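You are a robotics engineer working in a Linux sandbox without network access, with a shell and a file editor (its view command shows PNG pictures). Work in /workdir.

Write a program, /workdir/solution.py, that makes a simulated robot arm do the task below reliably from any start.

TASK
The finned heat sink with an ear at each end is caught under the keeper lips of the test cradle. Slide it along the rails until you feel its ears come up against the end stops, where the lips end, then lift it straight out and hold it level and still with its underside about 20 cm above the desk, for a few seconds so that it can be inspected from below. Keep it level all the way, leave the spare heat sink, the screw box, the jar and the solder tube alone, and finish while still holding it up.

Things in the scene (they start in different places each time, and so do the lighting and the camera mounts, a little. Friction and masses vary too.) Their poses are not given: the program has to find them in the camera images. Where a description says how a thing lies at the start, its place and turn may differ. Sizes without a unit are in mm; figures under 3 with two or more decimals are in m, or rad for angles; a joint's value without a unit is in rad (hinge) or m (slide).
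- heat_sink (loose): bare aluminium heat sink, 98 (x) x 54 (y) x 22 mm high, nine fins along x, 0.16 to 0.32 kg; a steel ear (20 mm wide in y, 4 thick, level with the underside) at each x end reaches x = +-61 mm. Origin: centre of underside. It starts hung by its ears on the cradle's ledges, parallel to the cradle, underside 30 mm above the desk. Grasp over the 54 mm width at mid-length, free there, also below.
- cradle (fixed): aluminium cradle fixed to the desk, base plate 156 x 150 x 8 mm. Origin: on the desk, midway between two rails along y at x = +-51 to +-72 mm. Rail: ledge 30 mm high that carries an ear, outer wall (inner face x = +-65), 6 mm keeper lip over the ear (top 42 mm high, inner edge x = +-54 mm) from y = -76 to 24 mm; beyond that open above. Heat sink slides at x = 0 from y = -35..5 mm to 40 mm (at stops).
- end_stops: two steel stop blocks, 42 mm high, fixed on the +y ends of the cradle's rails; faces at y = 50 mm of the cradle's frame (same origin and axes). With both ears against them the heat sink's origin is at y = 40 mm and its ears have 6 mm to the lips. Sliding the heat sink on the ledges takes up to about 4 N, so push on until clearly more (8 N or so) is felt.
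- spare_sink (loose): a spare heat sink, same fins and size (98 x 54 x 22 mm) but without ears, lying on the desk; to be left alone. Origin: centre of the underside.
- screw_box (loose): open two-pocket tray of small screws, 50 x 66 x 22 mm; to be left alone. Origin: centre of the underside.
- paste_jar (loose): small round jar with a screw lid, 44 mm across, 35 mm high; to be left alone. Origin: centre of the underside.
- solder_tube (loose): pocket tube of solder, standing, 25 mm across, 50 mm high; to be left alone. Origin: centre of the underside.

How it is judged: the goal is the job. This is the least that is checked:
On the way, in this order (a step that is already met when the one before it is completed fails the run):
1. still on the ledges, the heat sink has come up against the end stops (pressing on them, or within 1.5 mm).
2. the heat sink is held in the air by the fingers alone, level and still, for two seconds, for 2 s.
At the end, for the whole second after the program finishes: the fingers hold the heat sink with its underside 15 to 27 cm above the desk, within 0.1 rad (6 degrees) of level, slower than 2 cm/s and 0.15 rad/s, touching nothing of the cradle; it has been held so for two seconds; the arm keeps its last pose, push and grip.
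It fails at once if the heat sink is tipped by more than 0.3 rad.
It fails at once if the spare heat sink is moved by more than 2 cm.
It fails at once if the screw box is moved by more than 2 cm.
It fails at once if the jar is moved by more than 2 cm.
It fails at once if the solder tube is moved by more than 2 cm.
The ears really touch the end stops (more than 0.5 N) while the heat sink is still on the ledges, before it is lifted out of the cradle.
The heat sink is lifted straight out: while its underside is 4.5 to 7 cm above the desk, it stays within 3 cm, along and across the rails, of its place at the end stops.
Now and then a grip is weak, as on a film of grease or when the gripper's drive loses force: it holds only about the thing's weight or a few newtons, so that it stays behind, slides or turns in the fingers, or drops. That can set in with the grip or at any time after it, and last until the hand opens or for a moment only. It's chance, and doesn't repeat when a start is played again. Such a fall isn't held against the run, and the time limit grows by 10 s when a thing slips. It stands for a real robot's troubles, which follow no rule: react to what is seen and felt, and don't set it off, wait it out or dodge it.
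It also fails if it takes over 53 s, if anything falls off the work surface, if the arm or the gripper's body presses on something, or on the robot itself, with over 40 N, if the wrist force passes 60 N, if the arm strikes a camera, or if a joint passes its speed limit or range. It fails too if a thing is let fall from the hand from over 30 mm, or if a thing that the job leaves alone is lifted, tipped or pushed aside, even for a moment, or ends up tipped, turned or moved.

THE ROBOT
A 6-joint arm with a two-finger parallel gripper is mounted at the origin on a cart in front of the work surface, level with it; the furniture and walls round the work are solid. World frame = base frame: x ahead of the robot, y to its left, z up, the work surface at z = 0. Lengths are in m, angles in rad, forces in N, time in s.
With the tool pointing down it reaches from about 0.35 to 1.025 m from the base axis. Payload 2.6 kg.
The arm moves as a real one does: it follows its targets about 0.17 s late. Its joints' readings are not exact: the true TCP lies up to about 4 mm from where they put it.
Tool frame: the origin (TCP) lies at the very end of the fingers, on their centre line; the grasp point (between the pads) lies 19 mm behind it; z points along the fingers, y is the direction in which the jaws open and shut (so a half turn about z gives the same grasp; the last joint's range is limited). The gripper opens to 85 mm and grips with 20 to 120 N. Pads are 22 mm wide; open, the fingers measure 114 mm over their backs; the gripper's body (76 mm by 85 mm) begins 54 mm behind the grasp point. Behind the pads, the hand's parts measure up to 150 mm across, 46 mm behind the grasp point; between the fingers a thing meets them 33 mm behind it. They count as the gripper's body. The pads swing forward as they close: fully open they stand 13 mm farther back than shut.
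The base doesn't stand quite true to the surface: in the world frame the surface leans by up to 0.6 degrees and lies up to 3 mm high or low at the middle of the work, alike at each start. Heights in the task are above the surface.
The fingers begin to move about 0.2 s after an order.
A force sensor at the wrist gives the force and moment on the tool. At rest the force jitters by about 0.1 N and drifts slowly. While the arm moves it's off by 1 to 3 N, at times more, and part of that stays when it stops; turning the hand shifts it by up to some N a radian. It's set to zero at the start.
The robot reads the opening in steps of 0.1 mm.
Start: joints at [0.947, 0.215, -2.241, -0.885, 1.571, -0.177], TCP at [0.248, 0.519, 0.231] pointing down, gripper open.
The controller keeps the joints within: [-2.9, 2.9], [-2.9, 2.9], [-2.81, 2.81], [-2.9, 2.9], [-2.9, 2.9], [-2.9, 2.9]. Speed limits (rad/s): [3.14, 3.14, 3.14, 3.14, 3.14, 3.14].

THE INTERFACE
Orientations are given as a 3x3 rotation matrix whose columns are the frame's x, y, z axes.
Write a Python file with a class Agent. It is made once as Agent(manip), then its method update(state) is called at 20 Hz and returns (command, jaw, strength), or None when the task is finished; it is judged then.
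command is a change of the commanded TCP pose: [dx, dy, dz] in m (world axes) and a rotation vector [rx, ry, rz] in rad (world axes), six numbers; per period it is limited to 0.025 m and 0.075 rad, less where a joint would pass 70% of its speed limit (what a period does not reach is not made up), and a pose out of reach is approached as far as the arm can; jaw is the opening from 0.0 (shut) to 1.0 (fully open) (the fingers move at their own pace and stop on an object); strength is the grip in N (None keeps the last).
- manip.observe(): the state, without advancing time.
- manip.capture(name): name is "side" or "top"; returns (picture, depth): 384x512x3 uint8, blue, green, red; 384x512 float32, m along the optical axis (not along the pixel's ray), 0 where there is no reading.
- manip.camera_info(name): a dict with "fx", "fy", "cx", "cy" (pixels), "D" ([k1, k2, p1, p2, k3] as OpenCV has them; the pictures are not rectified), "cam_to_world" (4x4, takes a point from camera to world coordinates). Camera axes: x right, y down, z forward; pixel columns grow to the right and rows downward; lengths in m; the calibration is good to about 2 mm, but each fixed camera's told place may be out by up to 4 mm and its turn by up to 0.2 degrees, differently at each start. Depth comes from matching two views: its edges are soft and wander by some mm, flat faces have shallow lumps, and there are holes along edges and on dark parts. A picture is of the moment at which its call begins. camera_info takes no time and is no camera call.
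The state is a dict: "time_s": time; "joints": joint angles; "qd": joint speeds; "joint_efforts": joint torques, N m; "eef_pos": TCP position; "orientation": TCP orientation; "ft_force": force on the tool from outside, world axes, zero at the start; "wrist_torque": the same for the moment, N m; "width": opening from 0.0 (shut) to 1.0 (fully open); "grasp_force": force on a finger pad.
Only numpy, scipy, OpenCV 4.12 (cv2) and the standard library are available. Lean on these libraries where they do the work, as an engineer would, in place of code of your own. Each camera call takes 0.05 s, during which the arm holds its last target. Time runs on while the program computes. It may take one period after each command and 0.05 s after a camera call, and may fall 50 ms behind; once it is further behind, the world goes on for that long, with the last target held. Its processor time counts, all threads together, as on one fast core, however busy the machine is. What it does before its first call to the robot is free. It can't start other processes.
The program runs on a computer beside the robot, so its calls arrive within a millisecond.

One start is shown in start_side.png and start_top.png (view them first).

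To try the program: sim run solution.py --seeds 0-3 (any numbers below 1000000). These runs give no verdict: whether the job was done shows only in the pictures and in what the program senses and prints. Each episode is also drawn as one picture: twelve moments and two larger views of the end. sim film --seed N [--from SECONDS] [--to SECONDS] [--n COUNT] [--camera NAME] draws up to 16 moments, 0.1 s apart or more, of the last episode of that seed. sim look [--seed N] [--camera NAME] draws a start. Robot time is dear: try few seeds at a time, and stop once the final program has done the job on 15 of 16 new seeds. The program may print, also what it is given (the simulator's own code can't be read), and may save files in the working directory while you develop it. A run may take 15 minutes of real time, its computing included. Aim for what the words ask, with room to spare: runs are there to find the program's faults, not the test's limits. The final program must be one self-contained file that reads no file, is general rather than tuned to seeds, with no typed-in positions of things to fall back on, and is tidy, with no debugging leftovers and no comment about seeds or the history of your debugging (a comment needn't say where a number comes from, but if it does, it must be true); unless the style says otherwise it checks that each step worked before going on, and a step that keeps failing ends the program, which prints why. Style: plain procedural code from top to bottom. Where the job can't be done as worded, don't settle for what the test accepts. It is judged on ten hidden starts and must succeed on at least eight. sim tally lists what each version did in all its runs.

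View /workdir/start_side.png

View /workdir/start_top.png

```bash
cd /workdir; ls -la; sim --help; sim run --help; sim look --help; python3 -c "import cv2, scipy, numpy; print(cv2.__version__, scipy.__version__)"
```

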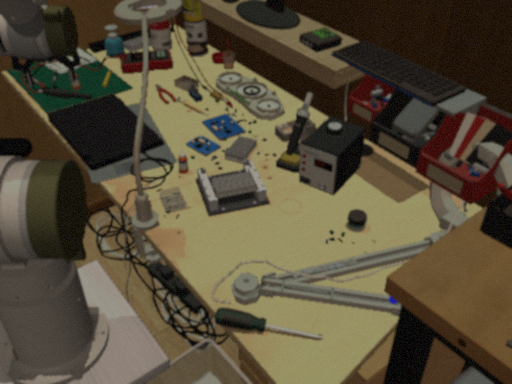

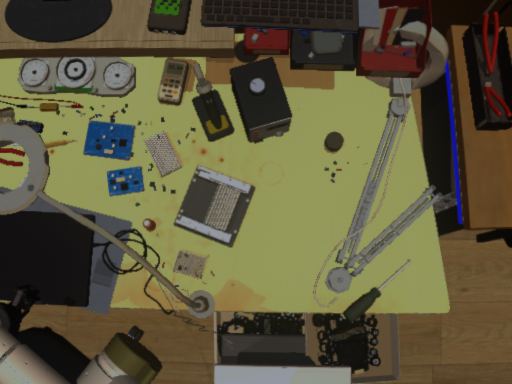

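```text
total 596
drwxr-xr-x  3 agent agent   4096 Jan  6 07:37 .
drwxr-xr-x 23 root  root    4096 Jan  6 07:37 ..
drwxr-xr-x  2 agent agent   4096 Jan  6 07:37 pics
-rw-r--r--  1 agent agent 345364 Jan  1  1970 start_side.png
-rw-r--r--  1 agent agent 247573 Jan  1  1970 start_top.png
usage: sim [-h] {run,look,film,tally} ...

positional arguments:
  {run,look,film,tally}

options:
  -h, --help            show this help message and exit
usage: sim run [-h] [--seeds SEEDS] [--film] program

positional arguments:
  program

options:
  -h, --help     show this help message and exit
  --seeds SEEDS
  --film
usage: sim look [-h] [--seed SEED] [--camera CAMERA]

options:
  -h, --help       show this help message and exit
  --seed SEED
  --camera CAMERA
4.12.0 1.16.1
```

```bash
cd /workdir; mkdir -p data; cat > grab.py <<'E'
import numpy as np, pickle, os, glob
class Agent:
    def __init__(s, m):
        s.m=m
    def update(s, st):
        d={'st':st}
        for n in ('top','side'):
            d[n]=[s.m.capture(n) for _ in range(4)]
            d[n+'_info']=s.m.camera_info(n)
        k=len(glob.glob('/workdir/data/g*.pkl'))
        pickle.dump(d,open('/workdir/data/g%02d.pkl'%k,'wb'))
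        if k==0: print(st, d['top_info'], d['side_info'])
        print(k)
        return None
E
sim run grab.py --seeds 0-7; ls data pics; sim tally
```

```text
seed 0: ran (1.7 s)
  peaks (forces smoothed over 0.04 s; joint_speed as a share of its limit): {'wrist_N': 0.07, 'joint_speed': 0.0}
  printed:
    3
seed 1: ran (1.7 s)
  peaks (forces smoothed over 0.04 s; joint_speed as a share of its limit): {'wrist_N': 0.07, 'joint_speed': 0.0}
  printed:
    1
seed 2: ran (1.7 s)
  peaks (forces smoothed over 0.04 s; joint_speed as a share of its limit): {'wrist_N': 0.07, 'joint_speed': 0.0}
  printed:
    2
seed 3: ran (1.7 s)
  peaks (forces smoothed over 0.04 s; joint_speed as a share of its limit): {'wrist_N': 0.07, 'joint_speed': 0.0}
  printed:
    {'time_s': 0.0, 'joints': array([ 0.94657144,  0.21505492, -2.24106182, -0.88053016,  1.57085055,
           -0.17750061]), 'qd': array([ 6.96002422e-04, -9.67502348e-05,  3.09519699e-05,  5.28912300e-04,
           -1.91821270e-04, -7.39271826e-04]), 'joint_efforts': array([-1.62028286e-01, -5.72246869e+01,  3.12953819e+01, -6.57781264e+00,
            7.15244493e-04, -7.57542167e-04]), 'eef_pos': array([0.24770117, 0.51763558, 0.23014218]), 'orientation': array([[ 4.32007017e-01,  9.01865761e-01, -2.84374151e-03],
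           [ 9.01857969e-01, -4.32015441e-01, -3.85518205e-03],
           [-4.70539693e-03, -8.99185244e-04, -9.99988525e-01]]), 'ft_force': array([0., 0., 0.]), 'wrist_torque': array([-0.01028246,  0.00161052,  0.00783858]), 'grasp_force': 0.0, 'width': 0.9999531615925058} {'fx': 567.9783127833349, 'fy': 567.9783127833349, 'cx': 248.9525576973789, 'cy': 187.2233717224818, 'D': array([-0.17164055,  0.        ,  0.        ,  0.        ,  0.        ]), 'cam_to_world': array([[-0.01249804, -0.99039816,  0.1376782 ,  0.35440573],
           [-0.99984486,  0.0140871 ,  0.01057353,  0.08154141],
           [-0.0124115 , -0.13752469, -0.99042057,  1.36836066],
           [ 0.        ,  0.        ,  0.        ,  1.        ]])} {'fx': 548.2090153448042, 'fy': 548.2090153448042, 'cx': 251.3924192874213, 'cy': 189.35386111442395, 'D': array([0.09237631, 0.        , 0.        , 0.        , 0.        ]), 'cam_to_world': array([[ 0.8088884 , -0.34575418,  0.4755561 , -0.09090105],
           [-0.58768913, -0.50009827,  0.63602139, -0.75959506],
           [ 0.01791773, -0.79394947, -0.60771967,  0.85901481],
           [ 0.        ,  0.        ,  0.        ,  1.        ]])}
    0
seed 4: ran (1.7 s)
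  peaks (forces smoothed over 0.04 s; joint_speed as a share of its limit): {'wrist_N': 0.07, 'joint_speed': 0.0}
  printed:
    4
seed 5: ran (1.7 s)
  peaks (forces smoothed over 0.04 s; joint_speed as a share of its limit): {'wrist_N': 0.07, 'joint_speed': 0.0}
  printed:
    5
seed 6: ran (1.7 s)
  peaks (forces smoothed over 0.04 s; joint_speed as a share of its limit): {'wrist_N': 0.07, 'joint_speed': 0.0}
  printed:
    6
seed 7: ran (1.7 s)
  peaks (forces smoothed over 0.04 s; joint_speed as a share of its limit): {'wrist_N': 0.07, 'joint_speed': 0.0}
  printed:
    7
8 run
data:
g00.pkl
g01.pkl
g02.pkl
g03.pkl
g04.pkl
g05.pkl
g06.pkl
g07.pkl

pics:
version 1, grab.py: 8 runs, on seeds 0-7; peak wrist force 0 N, highest fall 0 mm, largest shift of a thing to be left alone 0 mm
The program as it stands hasn't run.
```

```bash
cd /workdir; cat > v1.py <<'E'
import pickle,cv2,numpy as np
T=[];S=[]
for k in range(8):
    d=pickle.load(open('data/g%02d.pkl'%k,'rb'))
    T.append(d['top'][0][0]);S.append(d['side'][0][0])
    print(d['top_info']['cam_to_world'][:3,3],d['side_info']['cam_to_world'][:3,3],d['st']['eef_pos'])
cv2.imwrite('t.png',np.vstack([np.hstack(T[i:i+3]) for i in (0,3)]+[np.hstack(T[6:]+[S[0]])]))
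cv2.imwrite('s.png',np.vstack([np.hstack(S[i:i+3]) for i in (0,3)]+[np.hstack(S[6:]+[T[0]])]))
E
python3 v1.py
```

View /workdir/t.png

View /workdir/s.png

```text
[0.35440573 0.08154141 1.36836066] [-0.09090105 -0.75959506  0.85901481] [0.24770117 0.51763558 0.23014218]
[0.3543396  0.08881077 1.34643683] [-0.07300697 -0.7500218   0.86794765] [0.24771164 0.5176358  0.2301464 ]
[0.33893646 0.08205988 1.37307096] [-0.06849675 -0.75627021  0.86262471] [0.24770511 0.5176402  0.23014754]
[0.35209845 0.10023617 1.34941767] [-0.09060089 -0.75506377  0.84500186] [0.24772601 0.51763877 0.23016118]
[0.35611208 0.08732527 1.34389323] [-0.08389588 -0.74806643  0.86849933] [0.24770731 0.51763471 0.23014286]
[0.32998941 0.08766999 1.37339371] [-0.0609957  -0.75991487  0.85261451] [0.24770976 0.51764259 0.23015887]
[0.33865204 0.06845128 1.37270387] [-0.0868659  -0.76215639  0.8675872 ] [0.24772537 0.51762923 0.23015605]
[0.35615133 0.09881922 1.34270344] [-0.0883323  -0.77514537  0.83789425] [0.24771854 0.51763578 0.23014873]
```

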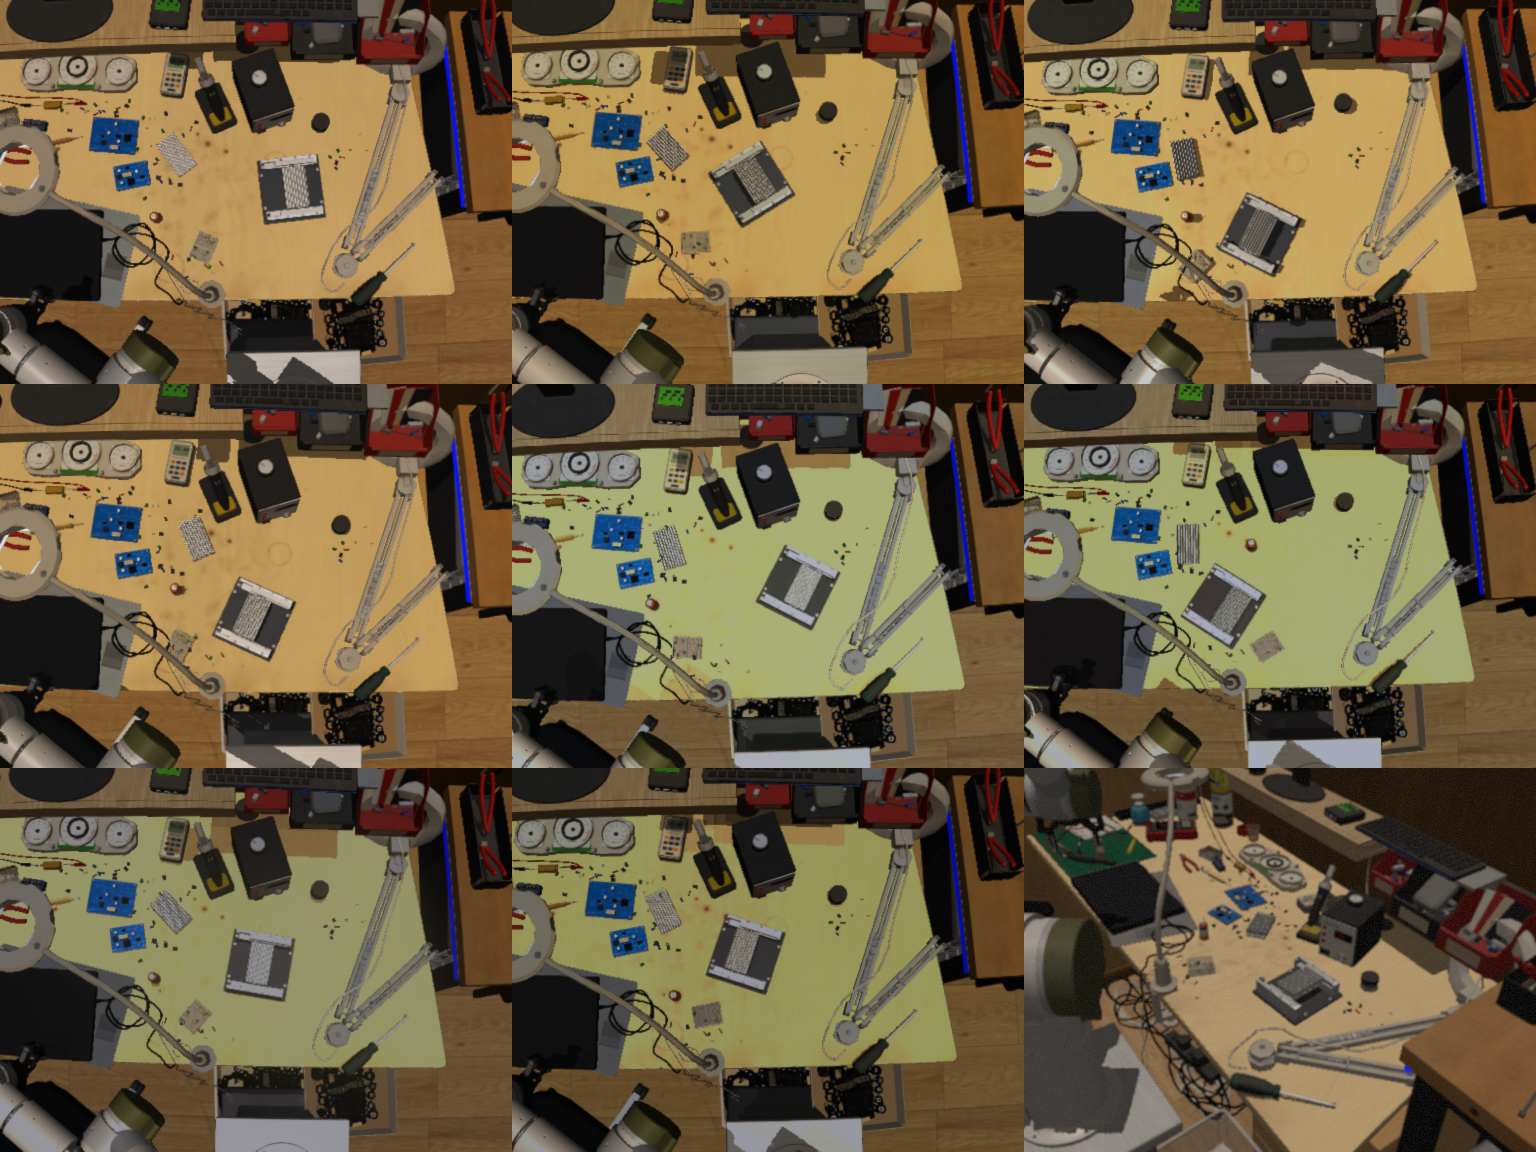

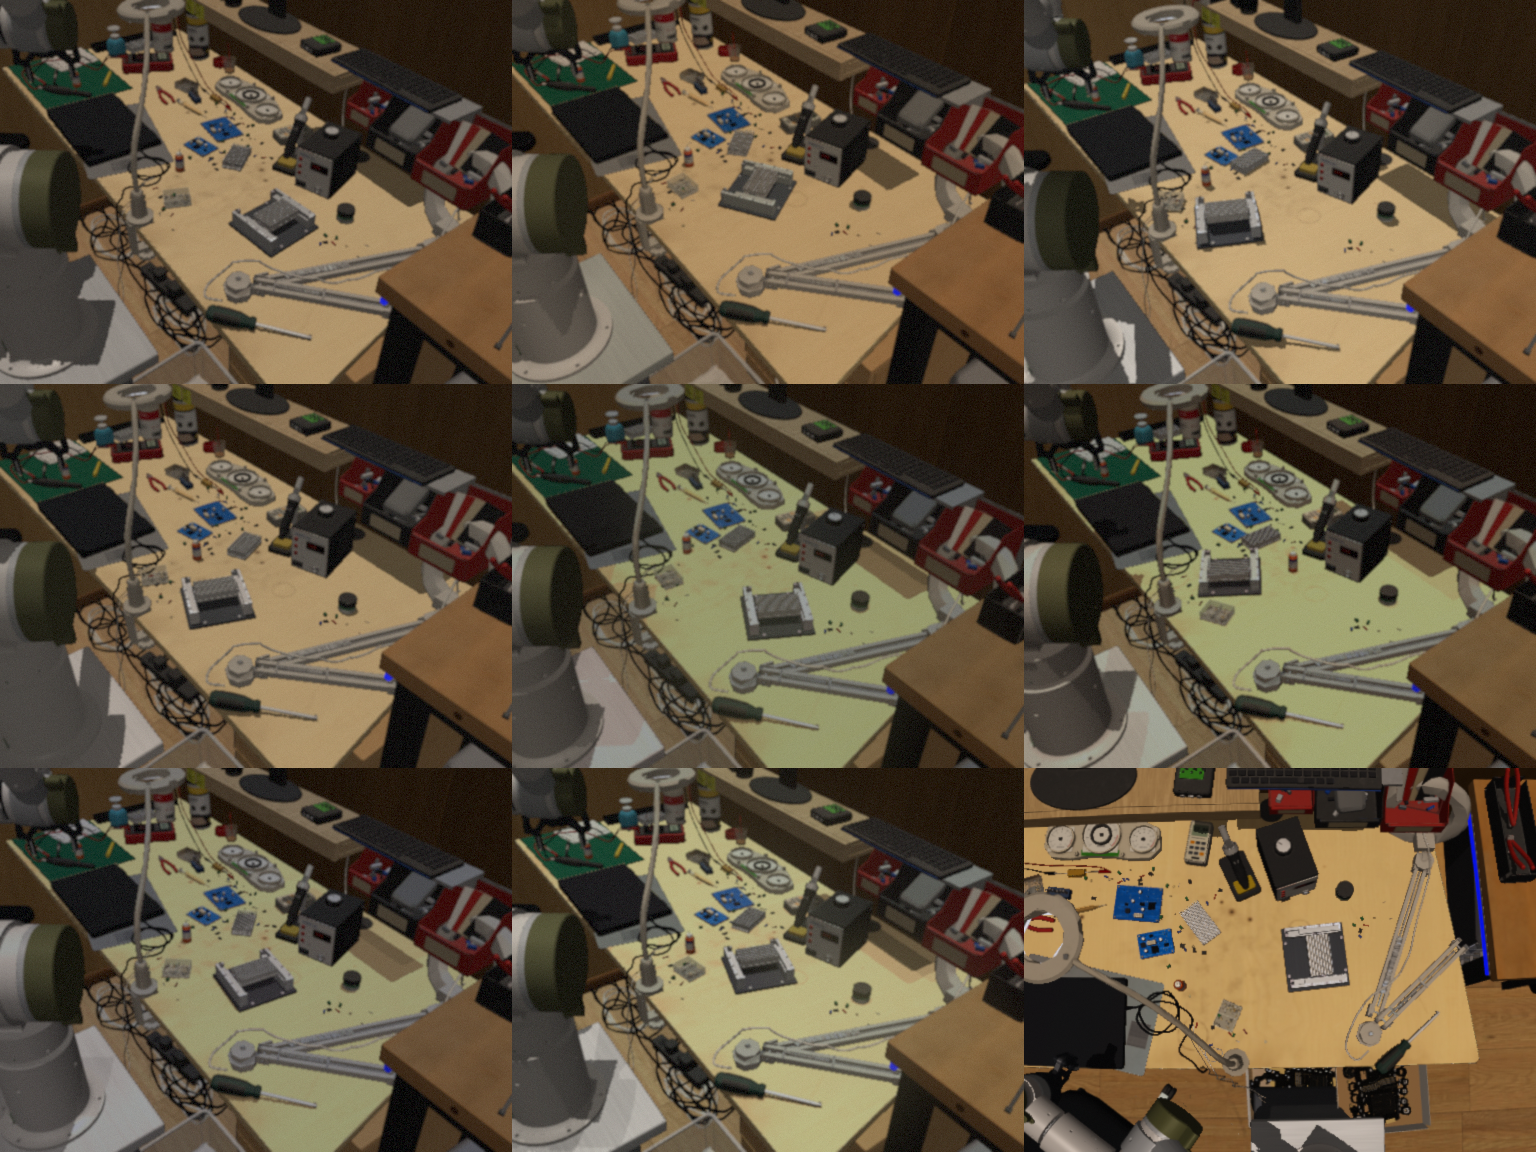

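```bash
cd /workdir; cat > u.py <<'E'
import pickle,cv2,numpy as np
def load(k): return pickle.load(open('data/g%02d.pkl'%k,'rb'))
def K(i): return np.array([[i['fx'],0,i['cx']],[0,i['fy'],i['cy']],[0,0,1]])
def cloud(dep,i):
    v,u=np.mgrid[:384,:512]
    r=cv2.undistortPointsIter(np.stack([u,v],-1).reshape(-1,1,2).astype(np.float64),K(i),np.array(i['D']),None,None,(3,20,1e-9)).reshape(384,512,2)
    P=np.dstack([r,np.ones((384,512))])*dep[...,None]
    T=i['cam_to_world']
    return P@T[:3,:3].T+T[:3,3]
E
cat > v2.py <<'E'
from u import *
import matplotlib; matplotlib.use('Agg'); import matplotlib.pyplot as plt
d=load(0)
f,a=plt.subplots(2,2,figsize=(18,16))
for j,n in enumerate(('top','side')):
    dep=d[n][0][1];P=cloud(dep,d[n+'_info'])[dep>0]
    P=P[np.argsort(P[:,2])];P=P[P[:,2]>-0.03]
    s=a[0,j].scatter(-P[:,1],P[:,0],c=P[:,2],s=3,cmap='nipy_spectral',vmin=-0.02,vmax=0.6);a[0,j].set_xlim(-.8,.6);a[0,j].set_ylim(-.1,1.1);plt.colorbar(s);a[0,j].grid()
    Q=P[(P[:,0]>.1)&(P[:,0]<.7)&(P[:,1]>-.1)]
    a[1,j].scatter(-Q[:,1],Q[:,2],c=Q[:,0],s=3,cmap='nipy_spectral');a[1,j].set_xlim(-.8,.2);a[1,j].grid()
plt.tight_layout();plt.savefig('t.png',dpi=80)
E
python3 v2.py
cat > v3.py <<'E'
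from u import *
C=[(292,188),(240,184),(237,234),(255,234),(285,202),(200,226),(260,196),(233,186)]
rows=[]
for k in range(4):
    d=load(k);u,v=C[k]
    ims=np.mean([c[0] for c in d['top']],0)
    dep=d['top'][0][1];Z=cloud(dep,d['top_info'])[...,2];Z[dep==0]=-1
    D=np.array([c[1] for c in d['top']]);dm=D.sum(0)/np.maximum((D>0).sum(0),1);Z2=cloud(dm,d['top_info'])[...,2];Z2[dm==0]=-1
    print(np.std((D[0]-D[1])[(D[0]>0)&(D[1]>0)]))
    cr=lambda im:cv2.resize(im[v-50:v+50,u-50:u+50],None,fx=4,fy=4,interpolation=cv2.INTER_NEAREST)
    col=lambda Z:cv2.applyColorMap(np.clip((Z+.01)/.07*255,0,255).astype(np.uint8),cv2.COLORMAP_TURBO)
    rows.append(np.hstack([cr(d['top'][0][0]),cr(ims.astype(np.uint8)),cr(col(Z)),cr(col(Z2))]))
cv2.imwrite('s.png',np.vstack(rows))
E
python3 v3.py
```

View /workdir/t.png

View /workdir/s.png

```text
0.008696345
0.007248792
0.007412383
0.00958649
Traceback (most recent call last):
  File "/workdir/v2.py", line 2, in <module>
    import matplotlib; matplotlib.use('Agg'); import matplotlib.pyplot as plt
    ^^^^^^^^^^^^^^^^^
ModuleNotFoundError: No module named 'matplotlib'
```

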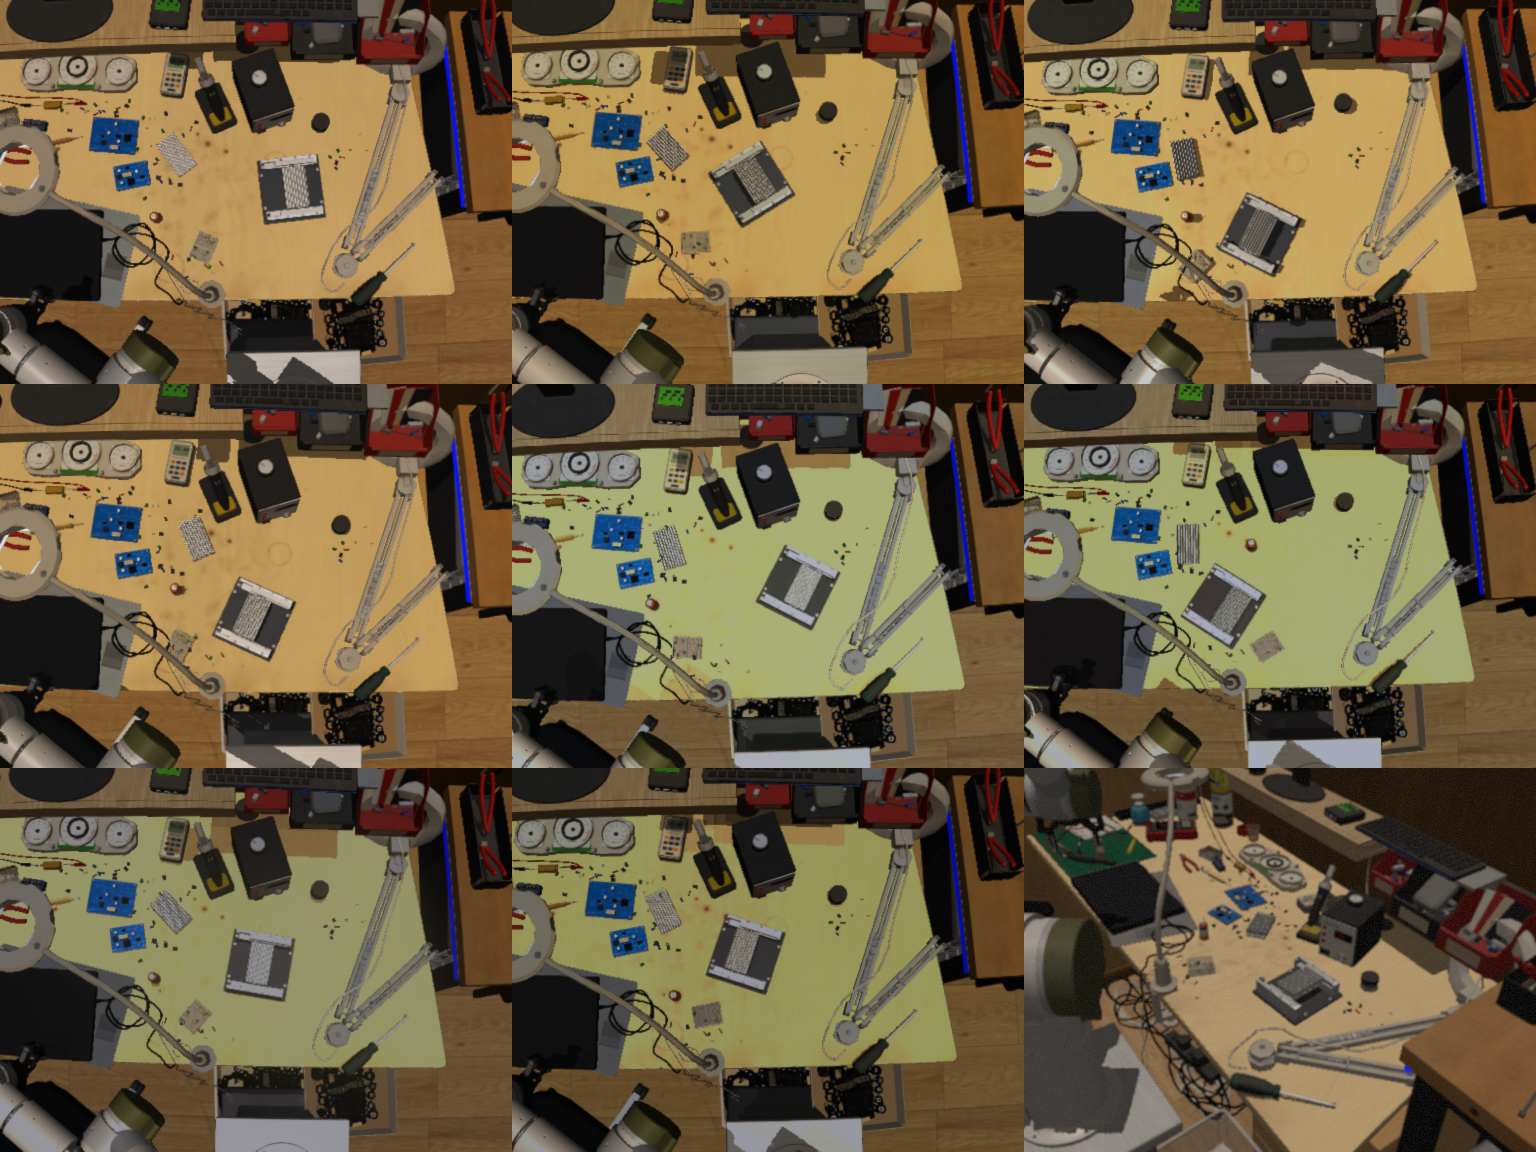

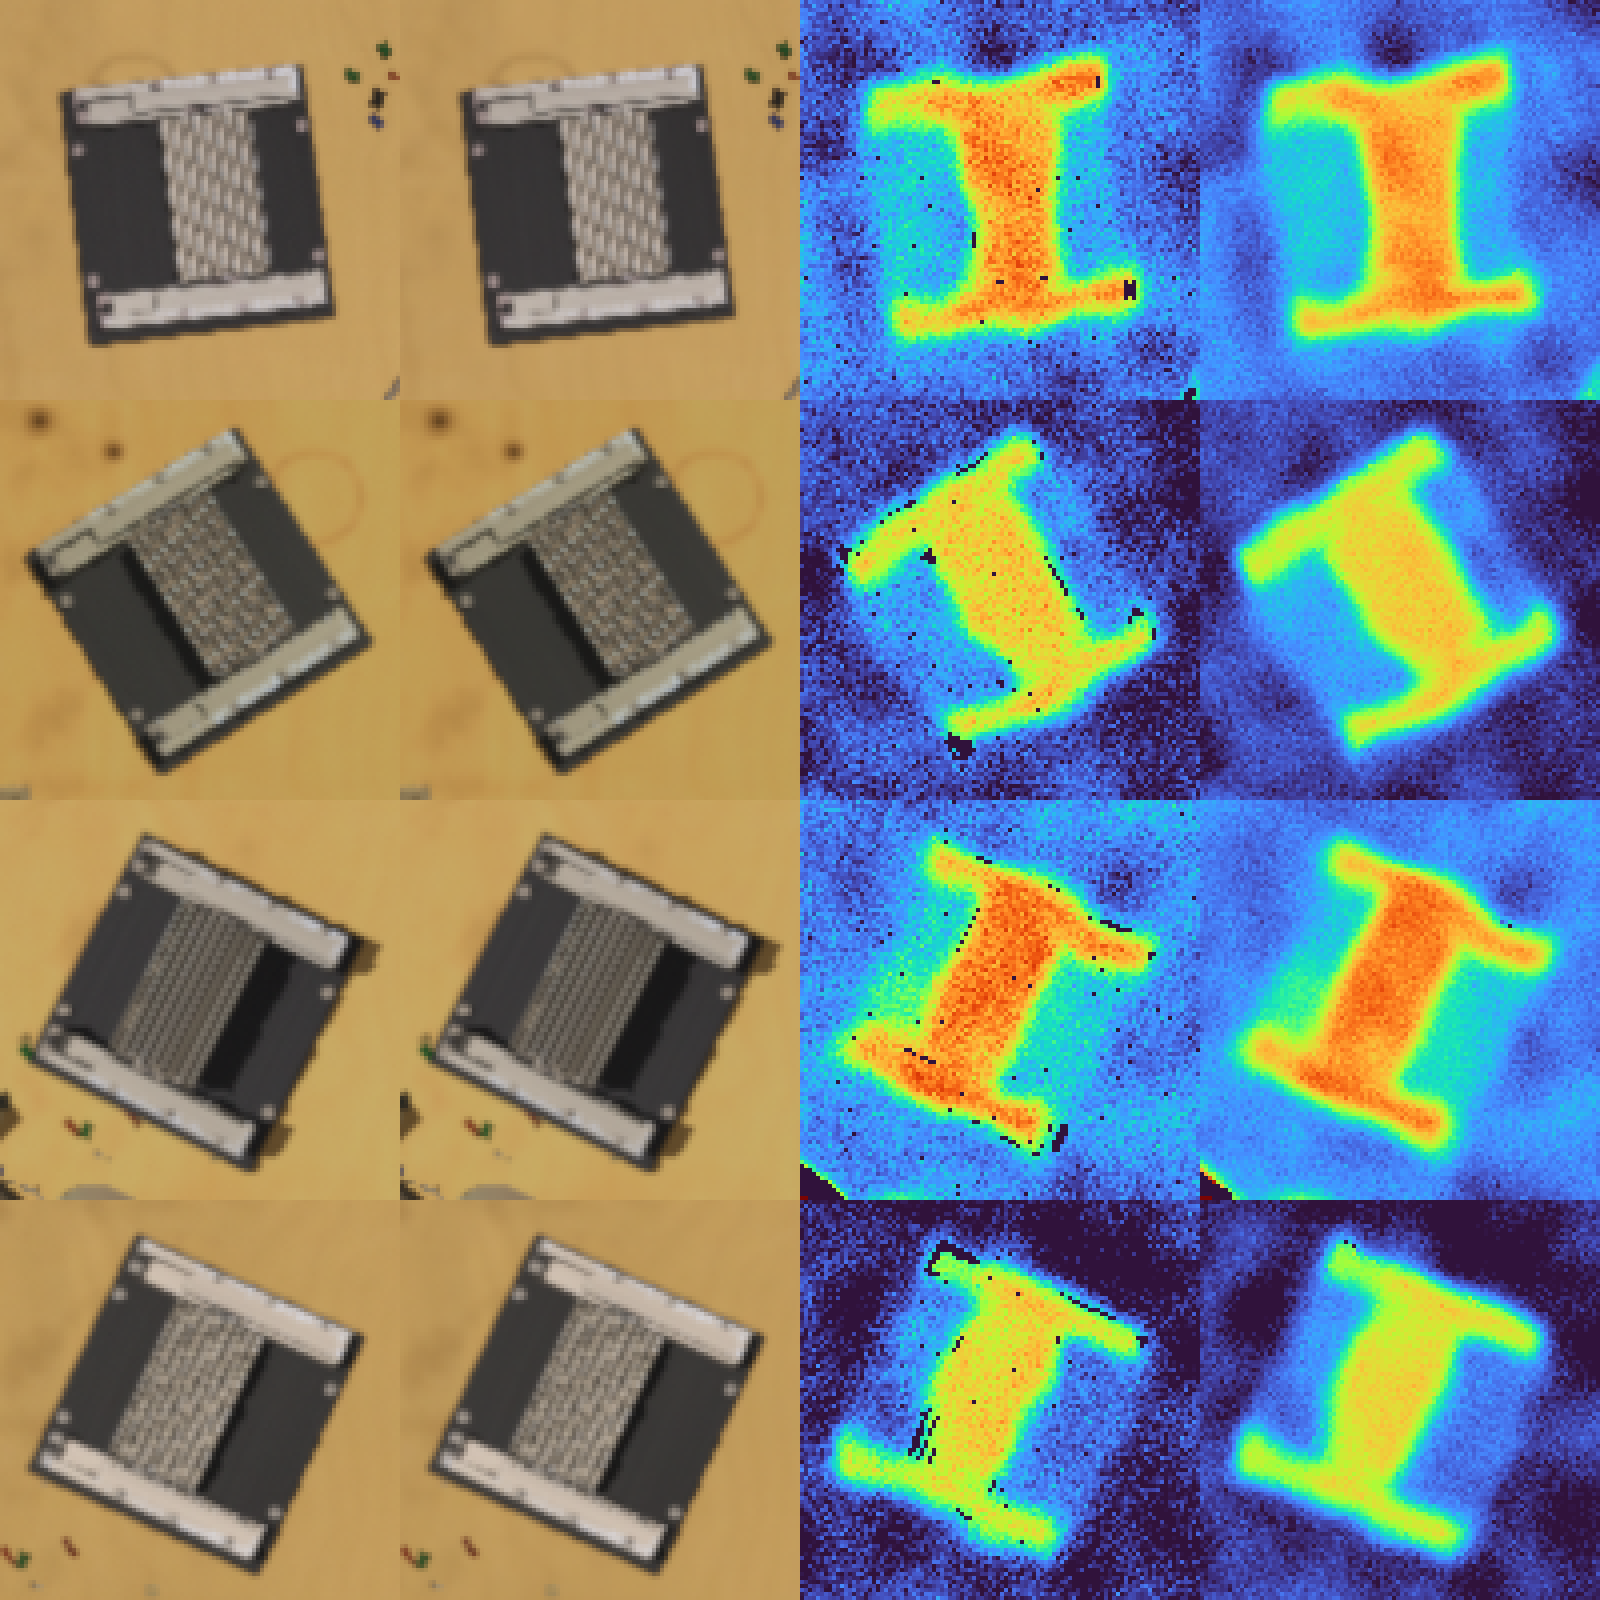

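```bash
cd /workdir; cat > v2.py <<'E'
from u import *
d=load(0)
def plot(a,b,c,xl,yl,cl):
    s=600;im=np.full((int((yl[1]-yl[0])*s),int((xl[1]-xl[0])*s),3),255,np.uint8)
    u=((a-xl[0])*s).astype(int);v=((yl[1]-b)*s).astype(int)
    col=cv2.applyColorMap(np.clip((c-cl[0])/(cl[1]-cl[0])*255,0,255).astype(np.uint8)[:,None],cv2.COLORMAP_TURBO)[:,0]
    ok=(u>=0)&(v>=0)&(u<im.shape[1]-1)&(v<im.shape[0]-1)
    for du in(0,1):
        for dv in (0,1): im[v[ok]+dv,u[ok]+du]=col[ok]
    for x in np.arange(np.ceil(xl[0]*10),xl[1]*10):
        p=int((x/10-xl[0])*s);cv2.line(im,(p,0),(p,2000),(150,150,150));cv2.putText(im,'%.1f'%(x/10),(p,12),0,.4,(0,0,0))
    for y in np.arange(np.ceil(yl[0]*10),yl[1]*10):
        p=int((yl[1]-y/10)*s);cv2.line(im,(0,p),(2000,p),(150,150,150));cv2.putText(im,'%.1f'%(y/10),(0,p),0,.4,(0,0,0))
    return im
R=[]
for n in ('top','side'):
    dep=d[n][0][1];P=cloud(dep,d[n+'_info'])[dep>0]
    P=P[np.argsort(P[:,2])];P=P[P[:,2]>-0.03]
    Q=P[(P[:,0]>.1)&(P[:,0]<.8)]
    R.append(np.vstack([plot(-P[:,1],P[:,0],P[:,2],(-.8,.6),(-.1,1.1),(-.02,.6)),plot(-Q[:,1],Q[:,2],Q[:,0],(-.8,.6),(-.05,.8),(.1,.8))]))
cv2.imwrite('t.png',np.hstack(R))
E
python3 v2.py
```

View /workdir/t.png

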